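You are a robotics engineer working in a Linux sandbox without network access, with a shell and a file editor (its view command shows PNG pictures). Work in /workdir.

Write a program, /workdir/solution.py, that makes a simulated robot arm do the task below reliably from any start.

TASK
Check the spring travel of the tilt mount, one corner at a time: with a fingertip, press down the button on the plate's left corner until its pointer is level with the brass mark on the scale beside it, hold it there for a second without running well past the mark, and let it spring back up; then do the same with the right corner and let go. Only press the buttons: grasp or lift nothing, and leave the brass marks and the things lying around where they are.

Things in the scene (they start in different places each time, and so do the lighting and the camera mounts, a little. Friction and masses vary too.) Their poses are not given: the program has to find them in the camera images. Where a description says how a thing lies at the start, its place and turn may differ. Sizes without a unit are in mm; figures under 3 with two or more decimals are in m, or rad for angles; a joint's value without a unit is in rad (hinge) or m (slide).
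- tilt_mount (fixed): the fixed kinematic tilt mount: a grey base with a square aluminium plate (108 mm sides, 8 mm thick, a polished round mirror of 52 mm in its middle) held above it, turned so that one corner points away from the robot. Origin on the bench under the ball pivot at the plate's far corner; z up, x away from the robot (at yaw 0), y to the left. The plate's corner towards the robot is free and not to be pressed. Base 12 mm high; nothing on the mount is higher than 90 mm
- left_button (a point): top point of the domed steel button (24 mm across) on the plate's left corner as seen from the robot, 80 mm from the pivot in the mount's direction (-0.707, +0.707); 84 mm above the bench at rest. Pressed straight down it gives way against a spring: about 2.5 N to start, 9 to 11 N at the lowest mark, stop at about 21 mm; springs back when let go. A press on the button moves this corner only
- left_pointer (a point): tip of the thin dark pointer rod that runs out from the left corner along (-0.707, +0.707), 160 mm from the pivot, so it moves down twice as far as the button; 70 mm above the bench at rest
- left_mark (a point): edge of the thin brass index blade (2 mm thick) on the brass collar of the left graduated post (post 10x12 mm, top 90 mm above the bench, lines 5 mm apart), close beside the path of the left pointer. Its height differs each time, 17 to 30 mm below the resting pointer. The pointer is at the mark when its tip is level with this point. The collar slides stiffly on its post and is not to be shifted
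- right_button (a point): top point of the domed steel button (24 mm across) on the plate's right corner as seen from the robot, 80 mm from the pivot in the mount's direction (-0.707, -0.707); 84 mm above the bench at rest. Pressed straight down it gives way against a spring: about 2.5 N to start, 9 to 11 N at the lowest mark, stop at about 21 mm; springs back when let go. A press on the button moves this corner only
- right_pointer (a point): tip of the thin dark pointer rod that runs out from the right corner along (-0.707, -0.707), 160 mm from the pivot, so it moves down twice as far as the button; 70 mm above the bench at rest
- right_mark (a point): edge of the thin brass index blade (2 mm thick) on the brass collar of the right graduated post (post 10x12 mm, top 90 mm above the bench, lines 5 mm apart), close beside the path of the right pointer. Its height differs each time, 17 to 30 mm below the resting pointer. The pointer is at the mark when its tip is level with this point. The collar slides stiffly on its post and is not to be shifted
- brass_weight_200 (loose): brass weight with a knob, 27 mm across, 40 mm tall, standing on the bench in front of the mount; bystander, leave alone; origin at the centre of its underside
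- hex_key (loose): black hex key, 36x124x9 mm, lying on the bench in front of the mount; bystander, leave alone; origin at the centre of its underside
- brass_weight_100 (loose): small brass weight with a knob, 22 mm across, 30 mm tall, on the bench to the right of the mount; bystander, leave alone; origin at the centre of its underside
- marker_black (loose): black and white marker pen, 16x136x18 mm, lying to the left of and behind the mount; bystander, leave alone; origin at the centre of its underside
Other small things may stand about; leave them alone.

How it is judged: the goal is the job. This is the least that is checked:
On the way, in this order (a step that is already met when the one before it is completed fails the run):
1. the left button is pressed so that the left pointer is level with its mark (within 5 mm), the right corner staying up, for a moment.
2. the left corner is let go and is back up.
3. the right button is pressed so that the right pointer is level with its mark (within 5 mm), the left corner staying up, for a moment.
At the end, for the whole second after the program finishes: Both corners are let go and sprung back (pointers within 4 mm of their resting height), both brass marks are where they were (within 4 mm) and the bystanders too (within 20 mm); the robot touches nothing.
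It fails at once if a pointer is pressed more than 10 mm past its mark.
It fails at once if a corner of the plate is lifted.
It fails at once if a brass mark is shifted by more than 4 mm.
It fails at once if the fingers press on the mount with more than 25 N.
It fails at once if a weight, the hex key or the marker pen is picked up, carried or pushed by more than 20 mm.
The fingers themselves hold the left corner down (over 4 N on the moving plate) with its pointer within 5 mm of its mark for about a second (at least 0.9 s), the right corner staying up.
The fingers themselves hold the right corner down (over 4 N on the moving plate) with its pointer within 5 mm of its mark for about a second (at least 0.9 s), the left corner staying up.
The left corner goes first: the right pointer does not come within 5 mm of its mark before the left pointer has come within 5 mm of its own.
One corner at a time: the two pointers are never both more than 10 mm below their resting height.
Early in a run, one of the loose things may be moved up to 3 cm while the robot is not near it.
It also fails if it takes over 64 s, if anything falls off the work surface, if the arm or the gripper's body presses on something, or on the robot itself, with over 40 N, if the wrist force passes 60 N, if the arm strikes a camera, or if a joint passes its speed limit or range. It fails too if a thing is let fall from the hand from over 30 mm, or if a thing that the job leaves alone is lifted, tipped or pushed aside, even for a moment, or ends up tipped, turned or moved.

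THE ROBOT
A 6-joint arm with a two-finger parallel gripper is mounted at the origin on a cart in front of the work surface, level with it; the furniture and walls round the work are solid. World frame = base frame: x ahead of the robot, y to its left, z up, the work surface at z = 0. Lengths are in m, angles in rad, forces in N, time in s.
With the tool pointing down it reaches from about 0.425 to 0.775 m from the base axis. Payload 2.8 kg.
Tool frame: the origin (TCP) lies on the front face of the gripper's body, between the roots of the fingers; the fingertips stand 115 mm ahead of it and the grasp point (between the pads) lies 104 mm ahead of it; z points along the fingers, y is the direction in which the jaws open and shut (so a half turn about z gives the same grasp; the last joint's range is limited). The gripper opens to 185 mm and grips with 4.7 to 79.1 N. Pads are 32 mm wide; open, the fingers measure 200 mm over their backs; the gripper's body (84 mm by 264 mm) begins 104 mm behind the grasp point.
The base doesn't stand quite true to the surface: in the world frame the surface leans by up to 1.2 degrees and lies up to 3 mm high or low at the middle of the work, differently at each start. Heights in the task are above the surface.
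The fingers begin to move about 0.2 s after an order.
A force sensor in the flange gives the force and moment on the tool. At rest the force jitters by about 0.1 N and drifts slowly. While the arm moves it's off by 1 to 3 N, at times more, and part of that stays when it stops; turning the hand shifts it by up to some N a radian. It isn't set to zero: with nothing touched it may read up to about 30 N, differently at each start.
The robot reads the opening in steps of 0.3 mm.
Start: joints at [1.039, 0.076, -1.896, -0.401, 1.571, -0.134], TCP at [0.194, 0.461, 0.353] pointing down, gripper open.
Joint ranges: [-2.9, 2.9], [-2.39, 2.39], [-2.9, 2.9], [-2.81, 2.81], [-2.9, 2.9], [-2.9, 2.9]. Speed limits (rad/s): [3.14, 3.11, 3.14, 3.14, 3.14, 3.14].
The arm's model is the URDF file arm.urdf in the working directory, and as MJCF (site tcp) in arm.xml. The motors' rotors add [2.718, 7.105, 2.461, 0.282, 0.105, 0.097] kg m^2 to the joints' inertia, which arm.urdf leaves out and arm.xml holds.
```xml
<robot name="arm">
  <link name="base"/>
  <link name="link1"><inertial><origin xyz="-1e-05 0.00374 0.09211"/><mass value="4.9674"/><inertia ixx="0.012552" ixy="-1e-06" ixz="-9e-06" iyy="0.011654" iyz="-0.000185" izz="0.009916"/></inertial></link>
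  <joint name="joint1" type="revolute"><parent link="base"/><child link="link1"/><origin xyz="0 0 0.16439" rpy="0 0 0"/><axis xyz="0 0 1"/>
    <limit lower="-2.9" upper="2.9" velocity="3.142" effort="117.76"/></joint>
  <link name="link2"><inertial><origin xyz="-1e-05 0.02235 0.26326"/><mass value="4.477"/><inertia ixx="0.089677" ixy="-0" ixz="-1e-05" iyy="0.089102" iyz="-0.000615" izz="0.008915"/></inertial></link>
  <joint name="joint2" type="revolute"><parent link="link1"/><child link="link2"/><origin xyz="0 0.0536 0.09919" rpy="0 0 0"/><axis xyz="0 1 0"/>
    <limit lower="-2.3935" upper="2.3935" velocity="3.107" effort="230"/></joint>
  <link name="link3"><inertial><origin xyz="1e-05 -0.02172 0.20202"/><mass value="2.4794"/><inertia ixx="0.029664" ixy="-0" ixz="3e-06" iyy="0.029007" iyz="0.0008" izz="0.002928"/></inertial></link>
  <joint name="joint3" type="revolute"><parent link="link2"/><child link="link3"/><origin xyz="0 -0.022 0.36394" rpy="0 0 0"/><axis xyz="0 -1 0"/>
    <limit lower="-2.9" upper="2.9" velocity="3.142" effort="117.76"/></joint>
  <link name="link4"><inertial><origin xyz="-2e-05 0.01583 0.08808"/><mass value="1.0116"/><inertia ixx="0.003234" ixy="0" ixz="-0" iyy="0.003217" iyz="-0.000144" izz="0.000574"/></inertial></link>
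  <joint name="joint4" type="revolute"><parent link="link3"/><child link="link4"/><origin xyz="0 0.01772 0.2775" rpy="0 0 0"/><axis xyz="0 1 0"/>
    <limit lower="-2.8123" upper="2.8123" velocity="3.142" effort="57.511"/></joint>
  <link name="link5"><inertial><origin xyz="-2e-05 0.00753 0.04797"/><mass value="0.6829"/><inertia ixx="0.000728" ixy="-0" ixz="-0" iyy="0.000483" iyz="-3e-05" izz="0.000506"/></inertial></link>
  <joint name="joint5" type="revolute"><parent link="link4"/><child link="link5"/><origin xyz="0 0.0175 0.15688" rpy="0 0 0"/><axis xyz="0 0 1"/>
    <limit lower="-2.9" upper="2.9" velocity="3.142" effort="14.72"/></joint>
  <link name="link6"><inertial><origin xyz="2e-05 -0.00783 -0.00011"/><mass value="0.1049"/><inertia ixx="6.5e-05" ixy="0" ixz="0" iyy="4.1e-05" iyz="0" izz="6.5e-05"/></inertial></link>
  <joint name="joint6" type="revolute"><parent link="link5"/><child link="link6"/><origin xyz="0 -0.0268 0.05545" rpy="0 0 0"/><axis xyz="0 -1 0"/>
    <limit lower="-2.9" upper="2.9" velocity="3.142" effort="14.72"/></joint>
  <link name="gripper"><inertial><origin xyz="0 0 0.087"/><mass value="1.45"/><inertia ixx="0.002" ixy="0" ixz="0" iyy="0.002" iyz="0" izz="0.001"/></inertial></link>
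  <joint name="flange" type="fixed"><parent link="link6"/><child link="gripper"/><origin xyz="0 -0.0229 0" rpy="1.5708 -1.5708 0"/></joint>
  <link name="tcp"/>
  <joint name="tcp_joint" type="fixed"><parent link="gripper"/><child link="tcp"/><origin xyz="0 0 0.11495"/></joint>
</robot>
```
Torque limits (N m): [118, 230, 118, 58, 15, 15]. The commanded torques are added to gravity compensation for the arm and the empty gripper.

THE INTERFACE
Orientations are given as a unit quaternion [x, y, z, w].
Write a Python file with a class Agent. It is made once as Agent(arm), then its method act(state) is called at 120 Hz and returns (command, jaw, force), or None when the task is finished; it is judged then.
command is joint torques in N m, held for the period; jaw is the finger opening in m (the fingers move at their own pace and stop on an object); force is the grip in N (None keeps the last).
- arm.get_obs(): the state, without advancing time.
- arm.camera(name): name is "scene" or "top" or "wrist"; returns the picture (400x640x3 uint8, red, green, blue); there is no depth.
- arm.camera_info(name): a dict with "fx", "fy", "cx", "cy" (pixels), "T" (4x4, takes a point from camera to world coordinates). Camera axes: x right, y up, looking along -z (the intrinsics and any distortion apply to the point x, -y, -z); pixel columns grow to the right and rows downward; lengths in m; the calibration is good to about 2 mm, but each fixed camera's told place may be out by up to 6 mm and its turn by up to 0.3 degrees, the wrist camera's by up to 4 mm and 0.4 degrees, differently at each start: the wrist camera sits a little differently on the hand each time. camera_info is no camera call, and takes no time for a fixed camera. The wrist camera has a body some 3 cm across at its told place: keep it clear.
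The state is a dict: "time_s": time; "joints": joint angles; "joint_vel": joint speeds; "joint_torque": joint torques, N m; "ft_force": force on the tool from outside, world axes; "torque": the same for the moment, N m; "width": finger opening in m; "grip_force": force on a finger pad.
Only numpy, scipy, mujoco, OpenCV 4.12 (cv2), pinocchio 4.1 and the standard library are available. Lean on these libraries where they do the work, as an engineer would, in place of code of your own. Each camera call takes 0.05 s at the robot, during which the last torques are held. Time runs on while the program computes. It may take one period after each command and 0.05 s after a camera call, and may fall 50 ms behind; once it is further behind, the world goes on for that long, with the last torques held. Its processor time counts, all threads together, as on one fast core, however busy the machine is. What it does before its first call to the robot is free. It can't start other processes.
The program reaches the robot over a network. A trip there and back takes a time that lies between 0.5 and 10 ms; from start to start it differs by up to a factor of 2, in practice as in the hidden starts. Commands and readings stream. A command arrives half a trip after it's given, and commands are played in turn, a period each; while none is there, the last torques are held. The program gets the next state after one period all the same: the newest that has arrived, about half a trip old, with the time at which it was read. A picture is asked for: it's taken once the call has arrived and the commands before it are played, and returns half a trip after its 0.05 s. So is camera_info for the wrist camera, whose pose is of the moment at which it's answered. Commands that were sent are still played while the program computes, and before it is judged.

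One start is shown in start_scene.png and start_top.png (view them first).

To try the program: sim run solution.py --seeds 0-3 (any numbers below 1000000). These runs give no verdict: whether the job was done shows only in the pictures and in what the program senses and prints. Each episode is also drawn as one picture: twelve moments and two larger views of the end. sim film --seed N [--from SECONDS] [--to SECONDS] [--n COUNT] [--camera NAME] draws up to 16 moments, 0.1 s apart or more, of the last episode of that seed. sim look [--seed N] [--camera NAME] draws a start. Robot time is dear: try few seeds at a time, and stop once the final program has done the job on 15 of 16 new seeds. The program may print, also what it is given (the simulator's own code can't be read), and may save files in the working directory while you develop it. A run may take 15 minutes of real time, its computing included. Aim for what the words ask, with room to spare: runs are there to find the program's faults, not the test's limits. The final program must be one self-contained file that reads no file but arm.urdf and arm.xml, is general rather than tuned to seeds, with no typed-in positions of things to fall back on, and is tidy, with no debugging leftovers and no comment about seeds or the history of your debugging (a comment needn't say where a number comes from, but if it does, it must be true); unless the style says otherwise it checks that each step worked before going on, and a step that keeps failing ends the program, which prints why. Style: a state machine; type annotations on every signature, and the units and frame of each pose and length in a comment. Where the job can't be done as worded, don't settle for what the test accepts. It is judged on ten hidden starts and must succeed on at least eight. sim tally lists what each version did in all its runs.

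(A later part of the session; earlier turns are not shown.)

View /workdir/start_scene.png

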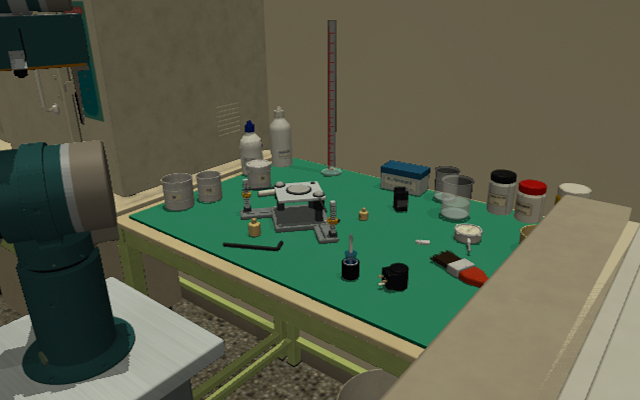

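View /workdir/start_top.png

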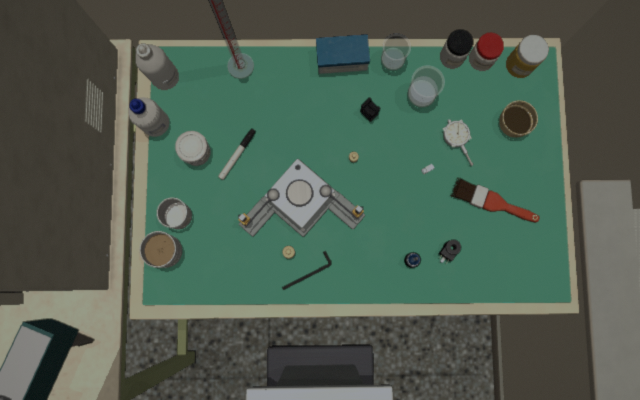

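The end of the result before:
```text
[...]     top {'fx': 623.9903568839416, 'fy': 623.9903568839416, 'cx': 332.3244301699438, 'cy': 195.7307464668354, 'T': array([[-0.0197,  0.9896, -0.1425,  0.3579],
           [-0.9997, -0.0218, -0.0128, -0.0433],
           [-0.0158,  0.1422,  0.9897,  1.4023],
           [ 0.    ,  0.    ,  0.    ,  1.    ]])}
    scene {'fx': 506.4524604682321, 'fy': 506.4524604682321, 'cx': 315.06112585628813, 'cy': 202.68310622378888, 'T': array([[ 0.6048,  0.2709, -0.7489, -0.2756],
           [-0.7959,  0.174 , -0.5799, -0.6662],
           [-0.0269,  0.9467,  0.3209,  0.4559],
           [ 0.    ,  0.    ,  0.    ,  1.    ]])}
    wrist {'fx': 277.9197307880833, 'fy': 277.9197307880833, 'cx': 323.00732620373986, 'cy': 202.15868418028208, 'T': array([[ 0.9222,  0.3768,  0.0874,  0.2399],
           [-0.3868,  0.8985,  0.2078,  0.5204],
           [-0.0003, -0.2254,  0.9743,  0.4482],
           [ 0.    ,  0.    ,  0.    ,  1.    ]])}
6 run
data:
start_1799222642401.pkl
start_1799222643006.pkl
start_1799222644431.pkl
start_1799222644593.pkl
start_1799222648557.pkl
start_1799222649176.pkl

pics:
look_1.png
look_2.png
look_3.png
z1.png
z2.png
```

```bash
cd /workdir; cat > dev/a.py <<'E'
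import pickle,glob,numpy as np,mujoco,cv2
np.set_printoptions(precision=4,suppress=True)
m=mujoco.MjModel.from_xml_path('arm.xml');d=mujoco.MjData(m)
ims=[]
for f in sorted(glob.glob('data/start*')):
    D=pickle.load(open(f,'rb'))
    d.qpos[:]=D['st']['joints'];mujoco.mj_forward(m,d)
    T=np.eye(4);T[:3,:3]=d.site_xmat[0].reshape(3,3);T[:3,3]=d.site_xpos[0]
    ims.append(D['top'][0][100:300,200:480])
print(T,np.linalg.inv(T)@D['wrist'][1]['T'],d.qfrc_bias)
cv2.imwrite('pics/z1.png',cv2.resize(np.vstack([np.hstack(ims[:3]),np.hstack(ims[3:])])[...,::-1],None,fx=2,fy=2,interpolation=cv2.INTER_CUBIC))
E
python dev/a.py
```

View /workdir/pics/z1.png

```text
[[ 0.3874  0.9219 -0.001   0.1935]
 [ 0.9219 -0.3874 -0.0016  0.4607]
 [-0.0019 -0.0003 -1.      0.3527]
 [ 0.      0.      0.      1.    ]] [[ 0.0006  0.9747  0.2236  0.0728]
 [ 1.     -0.0006 -0.0002  0.0196]
 [-0.      0.2236 -0.9747 -0.0957]
 [ 0.      0.      0.      1.    ]] [  0.     -20.5961  18.1418  -5.4814  -0.0001  -0.    ]
```

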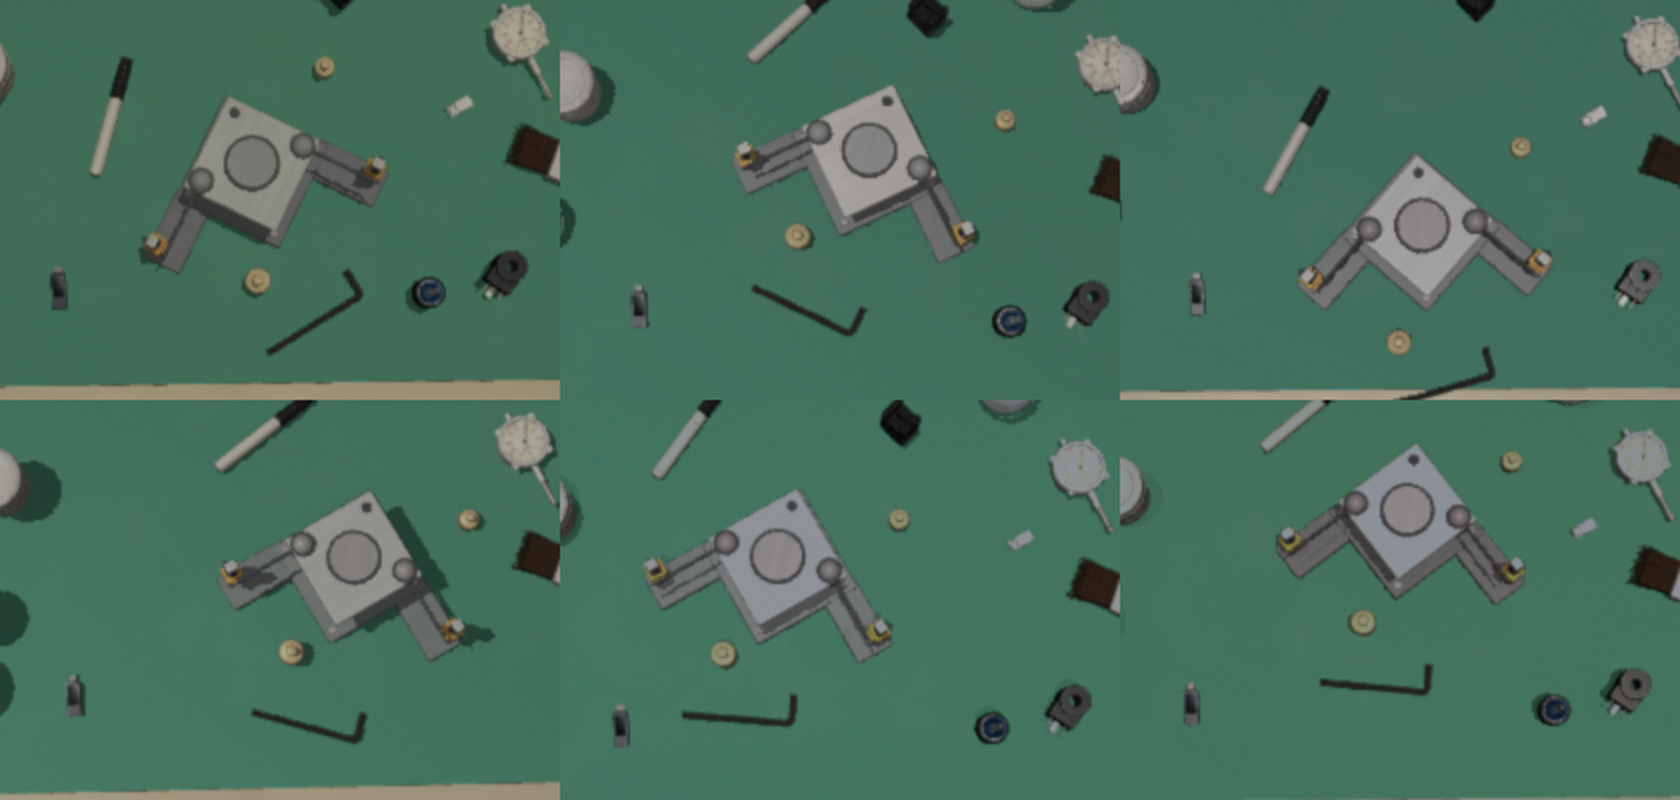

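```bash
cd /workdir; cat > dev/base.py <<'E'
import numpy as np, cv2, mujoco
from scipy.spatial.transform import Rotation
DT=1/120
cv2.setNumThreads(1)
def project(info,P):
    T=info['T']; c=(P-T[:3,3])@T[:3,:3]
    return np.stack([info['cx']+info['fx']*c[...,0]/-c[...,2], info['cy']+info['fy']*c[...,1]/c[...,2]],-1)
def rz(a): return Rotation.from_euler('z',a).as_matrix()
S=0.002
def template(yaw):
    g=(np.arange(91)-45)*S
    X,Y=np.meshgrid(g,g,indexing='ij')
    u=np.cos(yaw+np.pi/4)*X+np.sin(yaw+np.pi/4)*Y; v=-np.sin(yaw+np.pi/4)*X+np.cos(yaw+np.pi/4)*Y
    t=np.where(np.maximum(abs(u),abs(v))<0.054,1.,0.2)
    t[abs(np.hypot(u,v)-0.027)<0.002]=0.3
    t[np.hypot(u-.04,v+.04)<0.006]=0.2
    for s in (1,-1): t[np.hypot(u-.04*s,v-.04*s)<0.013]=0.6
    return cv2.GaussianBlur(t.astype(np.float32),(0,0),0.8)
def coarse(img,info):
    xs=np.arange(0.3,0.9,S); ys=np.arange(-0.4,0.4,S)
    X,Y=np.meshgrid(xs,ys,indexing='ij')
    uv=project(info,np.stack([X,Y,X*0+0.074],-1)).astype(np.float32)
    r=cv2.remap(img[...,0],uv,None,cv2.INTER_LINEAR).astype(np.float32)
    best=(-1,)
    for yaw in np.radians(np.arange(-42,43,3)):
        _,v,_,(j,i)=cv2.minMaxLoc(cv2.matchTemplate(r,template(yaw),cv2.TM_CCOEFF_NORMED))
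        if v>best[0]: best=(v,xs[i+45],ys[j+45],yaw)
    v,x,y,yaw=best
    return v,np.array([x,y,0])+rz(yaw)@[0.0566,0,0],yaw
class Ctl:
    def __init__(s):
        s.m=mujoco.MjModel.from_xml_path('arm.xml'); s.d=mujoco.MjData(s.m); s.I=np.zeros(6)
    def fk(s,q):
        s.d.qpos[:]=q; mujoco.mj_kinematics(s.m,s.d); mujoco.mj_comPos(s.m,s.d)
        R=s.d.site_xmat[0].reshape(3,3).copy(); p=s.d.site_xpos[0]+R[:,2]*0.115
        J=np.zeros((6,6)); mujoco.mj_jac(s.m,s.d,J[:3],J[3:],p,s.m.site_bodyid[0])
        return p,R,J
    def ik(s,p,R,q):
        q=q.copy()
        for _ in range(50):
            p0,R0,J=s.fk(q); e=np.r_[p-p0,Rotation.from_matrix(R@R0.T).as_rotvec()]
            if abs(e).max()<1e-6: break
            dq=np.linalg.solve(J,e); q+=dq*min(1,0.3/abs(dq).max())
        return q
    def torque(s,st,q,v,a):
        s.d.qpos[:]=st['joints']; s.d.qvel[:]=0; mujoco.mj_forward(s.m,s.d)
        M=np.zeros((6,6)); mujoco.mj_fullM(s.m,s.d,M) if False else None
        for i in range(6): mujoco.mj_mulM(s.m,s.d,M[i],np.eye(6)[i])
        e=q-st['joints']; w=22
        s.I=np.clip(s.I+e*DT*w*w*5,-8,8)
        return M@(a+w*w*e+1.6*w*(v-st['joint_vel'])+s.I)
def down(yaw): return rz(yaw)@np.diag([1.,-1,-1])
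E
cat > dev/ex1.py <<'E'
import sys,pickle,time
sys.path.insert(0,'/workdir/dev')
exec(open('/workdir/dev/base.py').read())
class Agent:
    def __init__(s,arm):
        s.arm=arm; s.c=Ctl(); s.g=s.run(); s.log=[]; s.pics=[]
    def act(s,st):
        s.st=st
        if not hasattr(s,'q'): s.q=st['joints'].copy(); s.v=np.zeros(6); s.a=np.zeros(6); s.yaw=1.17
        try: next(s.g)
        except StopIteration:
            pickle.dump((s.log,s.pics,s.pose),open('/workdir/data/ex1_%d.pkl'%(time.time()*1000),'wb')); return None
        t=s.c.torque(st,s.q,s.v,s.a)
        s.log.append(np.r_[st['time_s'],st['joints'],st['joint_vel'],s.q,t,st['ft_force'],st['width'],st['joint_torque']])
        return t,0.,40.
    def move(s,p,yaw,T):
        g=s.q.copy(); g[5]-=yaw-s.yaw; s.yaw=yaw
        q0=s.q.copy(); q1=s.c.ik(p,down(yaw),g); t0=s.st['time_s']; D=q1-q0
        T=max(T,abs(D).max()*1.875/2)
        while True:
            u=min(1,(s.st['time_s']-t0)/T)
            s.q=q0+D*(10*u**3-15*u**4+6*u**5); s.v=D*30*u*u*(1-u)**2/T; s.a=D*60*u*(1-u)*(1-2*u)/T/T
            yield
            if u>=1: break
        yield from s.wait(0.4)
    def wait(s,T):
        t0=s.st['time_s']
        while s.st['time_s']-t0<T: yield
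    def snap(s,n='wrist'):
        s.pics.append((n,s.arm.camera(n),s.arm.camera_info(n),s.st)); yield
    def run(s):
        v,o,yaw=coarse(s.arm.camera('top'),s.arm.camera_info('top')); print(v,o,yaw); s.pose=(o,yaw)
        yield from s.wait(0.1)
        W=lambda *p:o+rz(yaw)@np.array(p)
        yield from s.move(W(-.1,0,.22),yaw,2.2)
        for p,y in [((-.1,0,.115),0),((-.0566,.0566,.105),0),((-.0566,.0566,.105),-100),((-.17,-.03,.115),-135),((-.0566,0,.115),180*0-90),((-.0566,-.0566,.105),0),((-.0566,-.0566,.105),100),((-.17,.03,.115),135)]:
            yield from s.move(W(*p),yaw+np.radians(y),1.)
            yield from s.snap()
        yield from s.snap('scene')
E
sim run dev/ex1.py --seeds 0; ls data pics
```

```text
seed 0: ran (17.89 s, 0.11 s of it while the program computed)
  peaks (forces smoothed over 0.04 s; joint_speed as a share of its limit): {'wrist_N': 1.59, 'joint_speed': 0.63}
  printed:
    0.8995668292045593 [ 0.65884065 -0.07628363  0.        ] -0.3665191429188092
seed 0 drawn, picture: /workdir/pics/film_7_0.png
1 run
data:
ex1_1799222739620.pkl
start_1799222642401.pkl
start_1799222643006.pkl
start_1799222644431.pkl
start_1799222644593.pkl
start_1799222648557.pkl
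start_1799222649176.pkl

pics:
film_7_0.png
look_1.png
look_2.png
look_3.png
z1.png
z2.png
```

```bash
cd /workdir; cat > dev/a.py <<'E'
import pickle,glob,numpy as np,mujoco,cv2
np.set_printoptions(precision=2,suppress=True,linewidth=160)
log,pics,pose=pickle.load(open(sorted(glob.glob('data/ex1*'))[-1],'rb'))
ims=[p[1] for p in pics]
cv2.imwrite('pics/z1.png',np.vstack([np.hstack(ims[i:i+3]) for i in (0,3,6)])[...,::-1])
L=np.array(log)
for r in L[::20]: print('%.2f'%r[0],(r[13:19]-r[1:7])*1000,r[19:25],r[25:28],'%.4f'%r[28])
E
python dev/a.py
```

View /workdir/pics/z1.png

View /workdir/pics/film_7_0.png

```text
0.00 [0. 0. 0. 0. 0. 0.] [-0.12  0.13  0.2  -0.    0.    0.  ] [  3.55   6.65 -11.13] 0.1844
0.33 [-2.33  0.65  0.59 -0.09 -0.04  1.02] [-9.7   7.82  2.23 -0.1  -0.26  0.15] [  2.17   7.34 -11.11] 0.1844
0.50 [-1.38  1.77  3.34 -0.64 -0.03  7.92] [-10.67  12.24   8.05  -0.72  -0.28   0.81] [  2.25   7.07 -10.92] 0.1687
0.67 [-0.7   0.61  1.34 -1.91 -0.04  7.65] [-12.46  11.93   7.39  -1.17  -0.34   0.8 ] [  2.45   8.17 -10.54] 0.1378
0.83 [-0.58  0.21 -0.04 -3.99 -0.06  2.13] [-12.76  12.28   7.34  -2.09  -0.35   0.8 ] [  1.72   6.4  -10.82] 0.1066
1.00 [-0.48  0.18 -0.49 -6.05 -0.04  0.52] [-11.87  11.26   7.34  -2.84  -0.33   0.81] [  5.67   7.34 -12.77] 0.0751
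1.17 [-0.39  0.09 -0.1  -1.65 -0.02  0.28] [-10.68  10.71   7.29  -2.62  -0.3    0.8 ] [  7.8    5.89 -12.48] 0.0440
1.33 [-0.09 -0.02  0.04 -0.19 -0.01  0.22] [-8.03 10.4   6.67 -2.58 -0.23  0.8 ] [  5.89   5.17 -11.95] 0.0125
1.50 [ 0.14  0.04  0.01 -0.    0.    0.11] [-6.18 10.18  6.61 -2.57 -0.18  0.77] [  9.68   4.63 -11.31] 0.0006
1.67 [ 0.3   0.   -0.01 -0.15  0.01 -0.12] [-3.34  7.84  6.43 -2.66 -0.09  0.74] [ 10.37   0.08 -10.92] 0.0006
1.83 [ 0.49  0.01 -0.03 -0.23  0.02 -0.35] [-1.7   8.33  6.24 -2.64 -0.05  0.72] [  8.89   0.28 -11.3 ] 0.0006
2.00 [ 0.57 -0.03 -0.07 -0.22  0.03 -0.45] [-0.56  8.98  5.9  -2.6  -0.02  0.7 ] [  8.68  -1.11 -10.97] 0.0006
2.17 [ 0.56 -0.08 -0.06 -0.17  0.02 -0.46] [-1.6   8.6   6.34 -2.69 -0.04  0.69] [  8.02  -0.73 -11.76] 0.0006
2.33 [ 0.36 -0.02 -0.08 -0.07 -0.   -0.35] [-3.81  9.79  6.22 -2.65 -0.11  0.7 ] [  8.44   0.58 -11.31] 0.0006
2.50 [ 0.33 -0.03 -0.08  0.01 -0.01 -0.33] [-4.65  9.73  6.55 -2.7  -0.12  0.69] [  8.08   0.09 -10.93] 0.0006
2.67 [ 0.33 -0.03 -0.08  0.01 -0.01 -0.33] [-4.02 10.25  6.3  -2.65 -0.11  0.68] [  8.13   0.17 -11.34] 0.0006
2.83 [ 0.33  0.07 -0.21 -0.24 -0.02 -0.33] [-3.67 14.55  3.48 -2.89 -0.1   0.67] [  8.31   0.19 -11.05] 0.0006
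3.00 [ 0.31 -0.31 -7.23 -5.65 -0.01 -0.33] [ -2.92  19.62 -13.33  -3.3   -0.09   0.65] [ 8.08 -1.55 -9.51] 0.0006
3.17 [ 0.32 -0.03 -3.73 -6.16 -0.01 -0.33] [ -2.49  17.04 -10.23  -3.62  -0.07   0.63] [  7.82  -0.25 -11.34] 0.0006
3.33 [ 0.32  0.19 -1.08 -7.53 -0.02 -0.32] [-1.99  9.91 -7.34 -3.56 -0.06  0.63] [  9.    -0.85 -11.9 ] 0.0006
3.50 [ 0.32  0.1   0.04 -6.86 -0.01 -0.33] [-1.46  3.73 -4.25 -3.08 -0.06  0.62] [  8.98   0.34 -12.47] 0.0006
3.67 [ 0.32 -0.09  0.61 -4.49 -0.01 -0.33] [-0.89  3.37 -3.85 -2.67 -0.04  0.6 ] [  8.24  -0.35 -12.24] 0.0006
3.83 [ 0.32 -0.11  0.68 -2.51 -0.02 -0.33] [-0.42 11.02 -6.2  -2.68 -0.02  0.58] [  8.33  -0.52 -11.03] 0.0006
4.00 [ 0.32 -0.11  0.66 -1.87 -0.01 -0.33] [ 0.23 10.09 -5.45 -2.7  -0.    0.58] [  7.96   0.01 -11.26] 0.0006
4.17 [ 0.32 -0.11  0.67 -1.41 -0.01 -0.33] [ 0.67  9.31 -4.62 -2.69  0.    0.56] [  8.03  -0.34 -11.17] 0.0006
4.40 [1.52 0.35 4.11 0.21 0.02 0.92] [ 7.73 16.75 11.8  -2.87  0.21  0.75] [  7.    -0.57 -11.02] 0.0006
4.57 [ 1.31  0.2   5.54 10.83 -0.    2.24] [ 6.67 17.3  10.95  0.81  0.18  0.78] [  8.26  -0.36 -11.81] 0.0006
4.73 [ 0.3  -0.33  3.31 20.62 -0.    0.82] [ 5.72 13.17  9.19  3.25  0.16  0.77] [  8.81  -1.28 -10.11] 0.0006
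4.90 [-0.01 -0.13  0.98  6.88 -0.01  0.17] [4.44 7.84 5.93 2.78 0.11 0.72] [  9.08  -0.66 -10.94] 0.0006
5.07 [-0.11 -0.1  -0.21  0.51 -0.02 -0.24] [3.41 3.97 4.18 2.57 0.09 0.69] [  8.92  -0.81 -12.06] 0.0006
5.23 [-0.12 -0.17 -0.65 -0.79 -0.02 -0.45] [4.19 8.38 5.51 2.63 0.11 0.7 ] [  8.24  -0.66 -10.84] 0.0006
5.40 [-0.12 -0.15 -0.6  -0.78 -0.02 -0.45] [5.02 9.65 6.03 2.58 0.13 0.69] [  7.84  -0.41 -11.2 ] 0.0006
5.57 [-0.11 -0.15 -0.59 -0.77 -0.01 -0.44] [4.74 9.5  5.47 2.49 0.11 0.68] [  7.89  -0.82 -10.96] 0.0006
5.80 [-0.11 -0.15 -0.6  -0.77 -0.01 -0.17] [4.5  9.21 4.6  2.44 0.11 0.83] [  7.88  -0.51 -11.16] 0.0006
5.97 [-0.11 -0.16 -0.58 -0.78 -0.02  1.98] [4.3  8.49 4.05 2.35 0.1  1.18] [  8.67  -1.06 -10.23] 0.0006
6.13 [-0.12 -0.15 -0.6  -0.77 -0.01  3.91] [4.02 8.34 3.53 2.25 0.09 1.42] [  7.29  -1.59 -11.16] 0.0006
6.30 [-0.11 -0.15 -0.6  -0.78 -0.01  7.87] [3.9  8.03 2.99 2.16 0.08 1.56] [  6.32  -3.56 -10.97] 0.0006
6.47 [-0.11 -0.15 -0.6  -0.77 -0.01 10.95] [3.82 7.01 2.23 2.09 0.09 1.51] [  5.25  -4.53 -11.05] 0.0006
6.63 [-0.12 -0.16 -0.6  -0.76 -0.01 12.03] [3.47 7.24 1.54 2.04 0.07 1.32] [  4.38  -5.04 -11.18] 0.0006
6.80 [-0.11 -0.15 -0.59 -0.77 -0.01 11.13] [3.32 6.62 0.81 1.94 0.07 1.06] [  2.41  -6.04 -11.35] 0.0006
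6.97 [-0.11 -0.16 -0.59 -0.77 -0.01  8.26] [3.3  6.31 0.39 1.85 0.07 0.77] [  1.03  -5.9  -11.01] 0.0006
7.13 [-0.11 -0.15 -0.6  -0.77 -0.    4.22] [ 3.04  5.63 -0.47  1.77  0.06  0.56] [ -0.14  -5.14 -10.44] 0.0006
7.30 [-0.12 -0.15 -0.6  -0.77  0.    0.56] [ 2.88  4.93 -1.02  1.67  0.05  0.57] [  0.3   -5.38 -11.4 ] 0.0006
7.47 [-0.11 -0.16 -0.6  -0.77 -0.01 -1.14] [ 2.55  4.7  -1.6   1.59  0.05  0.69] [  0.2   -5.81 -11.25] 0.0006
7.63 [-0.11 -0.15 -0.59 -0.76 -0.   -1.19] [ 2.56  4.38 -2.49  1.54  0.05  0.65] [  0.3   -5.67 -11.08] 0.0006
7.80 [-0.12 -0.16 -0.59 -0.77 -0.01 -1.2 ] [ 2.22  3.66 -2.96  1.43  0.03  0.61] [  0.51  -5.37 -11.35] 0.0006
8.03 [-2.6  -3.14 -3.91 -5.77 -0.04  2.05] [-10.12 -27.77 -15.31  -1.44  -0.33   1.09] [  1.6   -4.88 -11.99] 0.0006
8.20 [ -1.74  -1.31  -3.76 -16.06  -0.01   3.14] [ -7.24 -24.17 -16.47  -3.4   -0.24   1.19] [ -0.31  -3.86 -11.13] 0.0006
8.37 [-0.54 -0.51 -2.   -6.23  0.01  4.24] [ -5.21 -14.85 -11.86  -3.05  -0.18   1.05] [ -1.51  -6.4  -11.39] 0.0006
8.53 [-0.29 -0.06 -0.26 -2.14  0.01  4.13] [-3.69 -3.58 -4.65 -2.92 -0.13  0.77] [ -2.53  -2.69 -11.81] 0.0006
8.70 [-0.14  0.31  1.09 -0.86  0.02  1.96] [-3.01  2.04 -0.24 -2.69 -0.11  0.55] [ -3.5   -4.12 -10.88] 0.0006
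8.87 [-0.01  0.31  1.42  0.53 -0.   -0.5 ] [-4.51 -9.23 -5.71 -2.67 -0.15  0.67] [ -2.8   -2.78 -11.46] 0.0006
9.03 [-0.    0.29  1.38  0.94 -0.01 -1.2 ] [-5.15 -9.61 -5.11 -2.66 -0.16  0.68] [ -2.26  -2.82 -11.01] 0.0006
9.20 [-0.01  0.3   1.38  0.94 -0.   -1.18] [-5.09 -8.91 -3.57 -2.62 -0.17  0.64] [ -2.47  -2.83 -11.32] 0.0006
9.43 [ 0.06  0.94  2.53  1.43 -0.01 -3.21] [-4.92  8.17  8.89 -2.41 -0.15 -0.06] [ -2.22  -3.11 -11.18] 0.0006
9.60 [  1.94   3.48   7.01  16.86   0.   -24.55] [ 1.8  23.69 15.65  3.91  0.03 -1.54] [-2.28 -3.92 -9.69] 0.0006
9.77 [  3.67   1.01   4.    16.47  -0.   -12.41] [ 5.38 18.23 13.38  3.27  0.13 -1.37] [ -2.89  -3.22 -11.  ] 0.0006
9.93 [ 1.04  0.28  1.41  4.68  0.   -7.84] [ 5.3   8.65  7.92  2.87  0.13 -1.03] [ -1.73  -3.72 -12.44] 0.0006
10.10 [ 0.02 -0.04 -0.16  1.64 -0.02 -5.85] [ 4.74  1.34  2.65  2.74  0.1  -0.6 ] [  2.28  -5.35 -11.05] 0.0006
10.27 [-0.19 -0.3  -1.13 -0.01 -0.01 -1.74] [ 4.54  2.62  2.04  2.6   0.1  -0.47] [  1.16  -5.42 -11.73] 0.0006
10.43 [-0.16 -0.25 -1.1  -0.86 -0.02  1.03] [ 4.67 10.56  6.09  2.69  0.11 -0.68] [  1.21  -5.59 -11.19] 0.0006
10.60 [-0.16 -0.25 -1.1  -0.87 -0.01  1.3 ] [ 4.2  10.18  4.84  2.65  0.09 -0.66] [  1.53  -5.22 -10.64] 0.0006
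10.77 [-0.15 -0.25 -1.1  -0.86 -0.01  1.3 ] [ 4.19  9.33  3.83  2.58  0.1  -0.62] [  1.06  -5.17 -10.85] 0.0006
11.00 [-0.88 -0.31 -1.58 -1.3  -0.   -2.14] [-0.56  7.88  0.18  2.44 -0.05 -1.1 ] [  1.64  -5.41 -11.65] 0.0006
11.17 [-3.33 -0.69 -4.86 -4.2  -0.02 -3.73] [-6.57  5.76 -8.95  1.87 -0.22 -1.4 ] [  0.93  -4.48 -11.16] 0.0006
11.33 [ -1.21  -1.57  -3.75 -10.69  -0.01  -6.92] [-5.58 -5.22 -6.8  -1.26 -0.19 -1.55] [  2.2   -5.32 -11.27] 0.0006
11.50 [ -0.31  -2.02  -2.38 -14.79  -0.01 -10.44] [ -5.49 -10.86  -6.96  -3.04  -0.2   -1.54] [  4.62  -4.83 -13.76] 0.0006
11.67 [ -0.04  -0.61  -0.69  -4.72  -0.01 -12.13] [-4.92 -9.31 -6.7  -2.69 -0.17 -1.36] [  6.17  -4.86 -10.25] 0.0006
11.83 [ -0.01  -0.1   -0.05  -0.64  -0.01 -11.23] [-4.87 -9.78 -6.6  -2.68 -0.17 -1.07] [  6.63  -3.28 -11.55] 0.0006
12.00 [-0.01 -0.01  0.09  0.18 -0.   -8.34] [ -4.3  -10.13  -6.28  -2.71  -0.16  -0.76] [  8.64  -2.02 -11.86] 0.0006
12.17 [ 0.03 -0.02  0.1   0.21 -0.01 -4.2 ] [ -4.31 -10.11  -6.32  -2.69  -0.15  -0.53] [  8.34  -0.61 -11.97] 0.0006
12.33 [ 0.06  0.04  0.09  0.22 -0.01 -0.42] [ -4.4  -10.17  -6.15  -2.72  -0.16  -0.58] [  8.73   0.57 -10.57] 0.0006
12.50 [ 0.07  0.03  0.05  0.2  -0.02  1.2 ] [-4.69 -9.94 -6.44 -2.65 -0.17 -0.7 ] [  8.66   0.32 -10.69] 0.0006
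12.67 [ 0.07  0.03  0.05  0.19 -0.02  1.22] [-4.88 -9.97 -6.39 -2.63 -0.18 -0.65] [  8.09   0.12 -10.89] 0.0006
12.83 [ 0.07  0.03  0.05  0.19 -0.01  1.2 ] [ -4.32 -10.24  -6.21  -2.6   -0.16  -0.61] [  8.5    0.28 -10.81] 0.0006
13.07 [ 0.07  0.03  0.05  0.21 -0.01 -2.2 ] [-4.06 -9.94 -6.44 -2.55 -0.16 -1.09] [  9.11   0.66 -10.92] 0.0006
13.23 [ 0.06  0.03  0.05  0.2  -0.01 -3.58] [-4.4  -9.4  -6.12 -2.55 -0.17 -1.37] [  8.74   0.82 -11.55] 0.0006
13.40 [ 0.07  0.03  0.05  0.19 -0.01 -6.7 ] [-4.05 -8.99 -6.34 -2.46 -0.16 -1.53] [  8.78   1.93 -11.3 ] 0.0006
13.57 [  0.07   0.03   0.05   0.19  -0.02 -10.18] [-4.15 -9.66 -6.09 -2.48 -0.16 -1.54] [  7.47   3.91 -11.52] 0.0006
13.73 [  0.07   0.04   0.06   0.19  -0.02 -11.92] [-3.95 -9.19 -6.11 -2.45 -0.16 -1.39] [  6.61   5.56 -10.72] 0.0006
13.90 [  0.08   0.02   0.05   0.19  -0.01 -11.68] [-3.83 -8.68 -6.18 -2.38 -0.15 -1.15] [  4.49   5.51 -10.79] 0.0006
14.07 [ 0.06  0.02  0.06  0.19 -0.01 -9.33] [-3.8  -8.61 -6.21 -2.34 -0.15 -0.86] [  4.17   7.98 -10.25] 0.0006
14.23 [ 0.07  0.03  0.05  0.18 -0.02 -5.48] [-3.9  -8.89 -5.98 -2.34 -0.15 -0.61] [  2.47   7.21 -11.14] 0.0006
14.40 [ 0.07  0.02  0.06  0.19 -0.01 -1.52] [-3.63 -9.36 -6.04 -2.32 -0.15 -0.53] [  2.86   6.58 -11.39] 0.0006
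14.57 [ 0.07  0.03  0.06  0.19 -0.02  0.79] [-3.37 -8.66 -6.04 -2.3  -0.14 -0.7 ] [  2.45   6.89 -10.7 ] 0.0006
14.73 [ 0.07  0.03  0.05  0.18 -0.01  1.16] [-3.32 -8.81 -6.04 -2.28 -0.15 -0.68] [  2.58   7.03 -11.03] 0.0006
14.90 [ 0.07  0.02  0.05  0.19 -0.01  1.15] [-3.26 -8.22 -5.86 -2.22 -0.14 -0.63] [  2.11   6.86 -11.03] 0.0006
15.13 [ 1.69 -0.49 -0.64 -0.68  0.   -1.22] [ 10.4  -18.68 -10.91  -2.75   0.24  -0.98] [  2.26   6.88 -11.05] 0.0006
15.30 [ 2.54 -0.29 -0.92 -2.25  0.03 -2.48] [  9.8  -20.42 -12.7   -2.9    0.23  -1.11] [  1.79   5.25 -11.73] 0.0006
15.47 [ 0.75 -0.31 -0.98 -1.28 -0.02 -3.04] [  7.17 -15.93 -11.09  -2.88   0.15  -1.06] [  1.3    6.12 -11.45] 0.0006
15.63 [ 0.25 -0.09 -0.39 -0.87 -0.02 -3.46] [ 3.4  -7.81 -6.7  -2.85  0.05 -0.84] [  0.53   5.99 -11.03] 0.0006
15.80 [ 0.13  0.14  0.48 -0.4  -0.04 -2.07] [ 1.36 -2.49 -3.23 -2.7  -0.01 -0.61] [ -1.29   7.28 -11.08] 0.0006
15.97 [-0.03  0.22  0.93  0.46 -0.02  0.22] [ 2.74 -4.95 -4.12 -2.63  0.02 -0.61] [ -1.39   6.39 -11.61] 0.0006
16.13 [-0.01  0.15  0.82  0.6  -0.    1.13] [  5.35 -10.47  -5.99  -2.69   0.09  -0.69] [ -1.19   5.46 -11.04] 0.0006
16.30 [-0.02  0.15  0.82  0.59 -0.    1.14] [  5.24 -10.01  -5.03  -2.67   0.09  -0.65] [ -0.88   5.4  -11.42] 0.0006
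```

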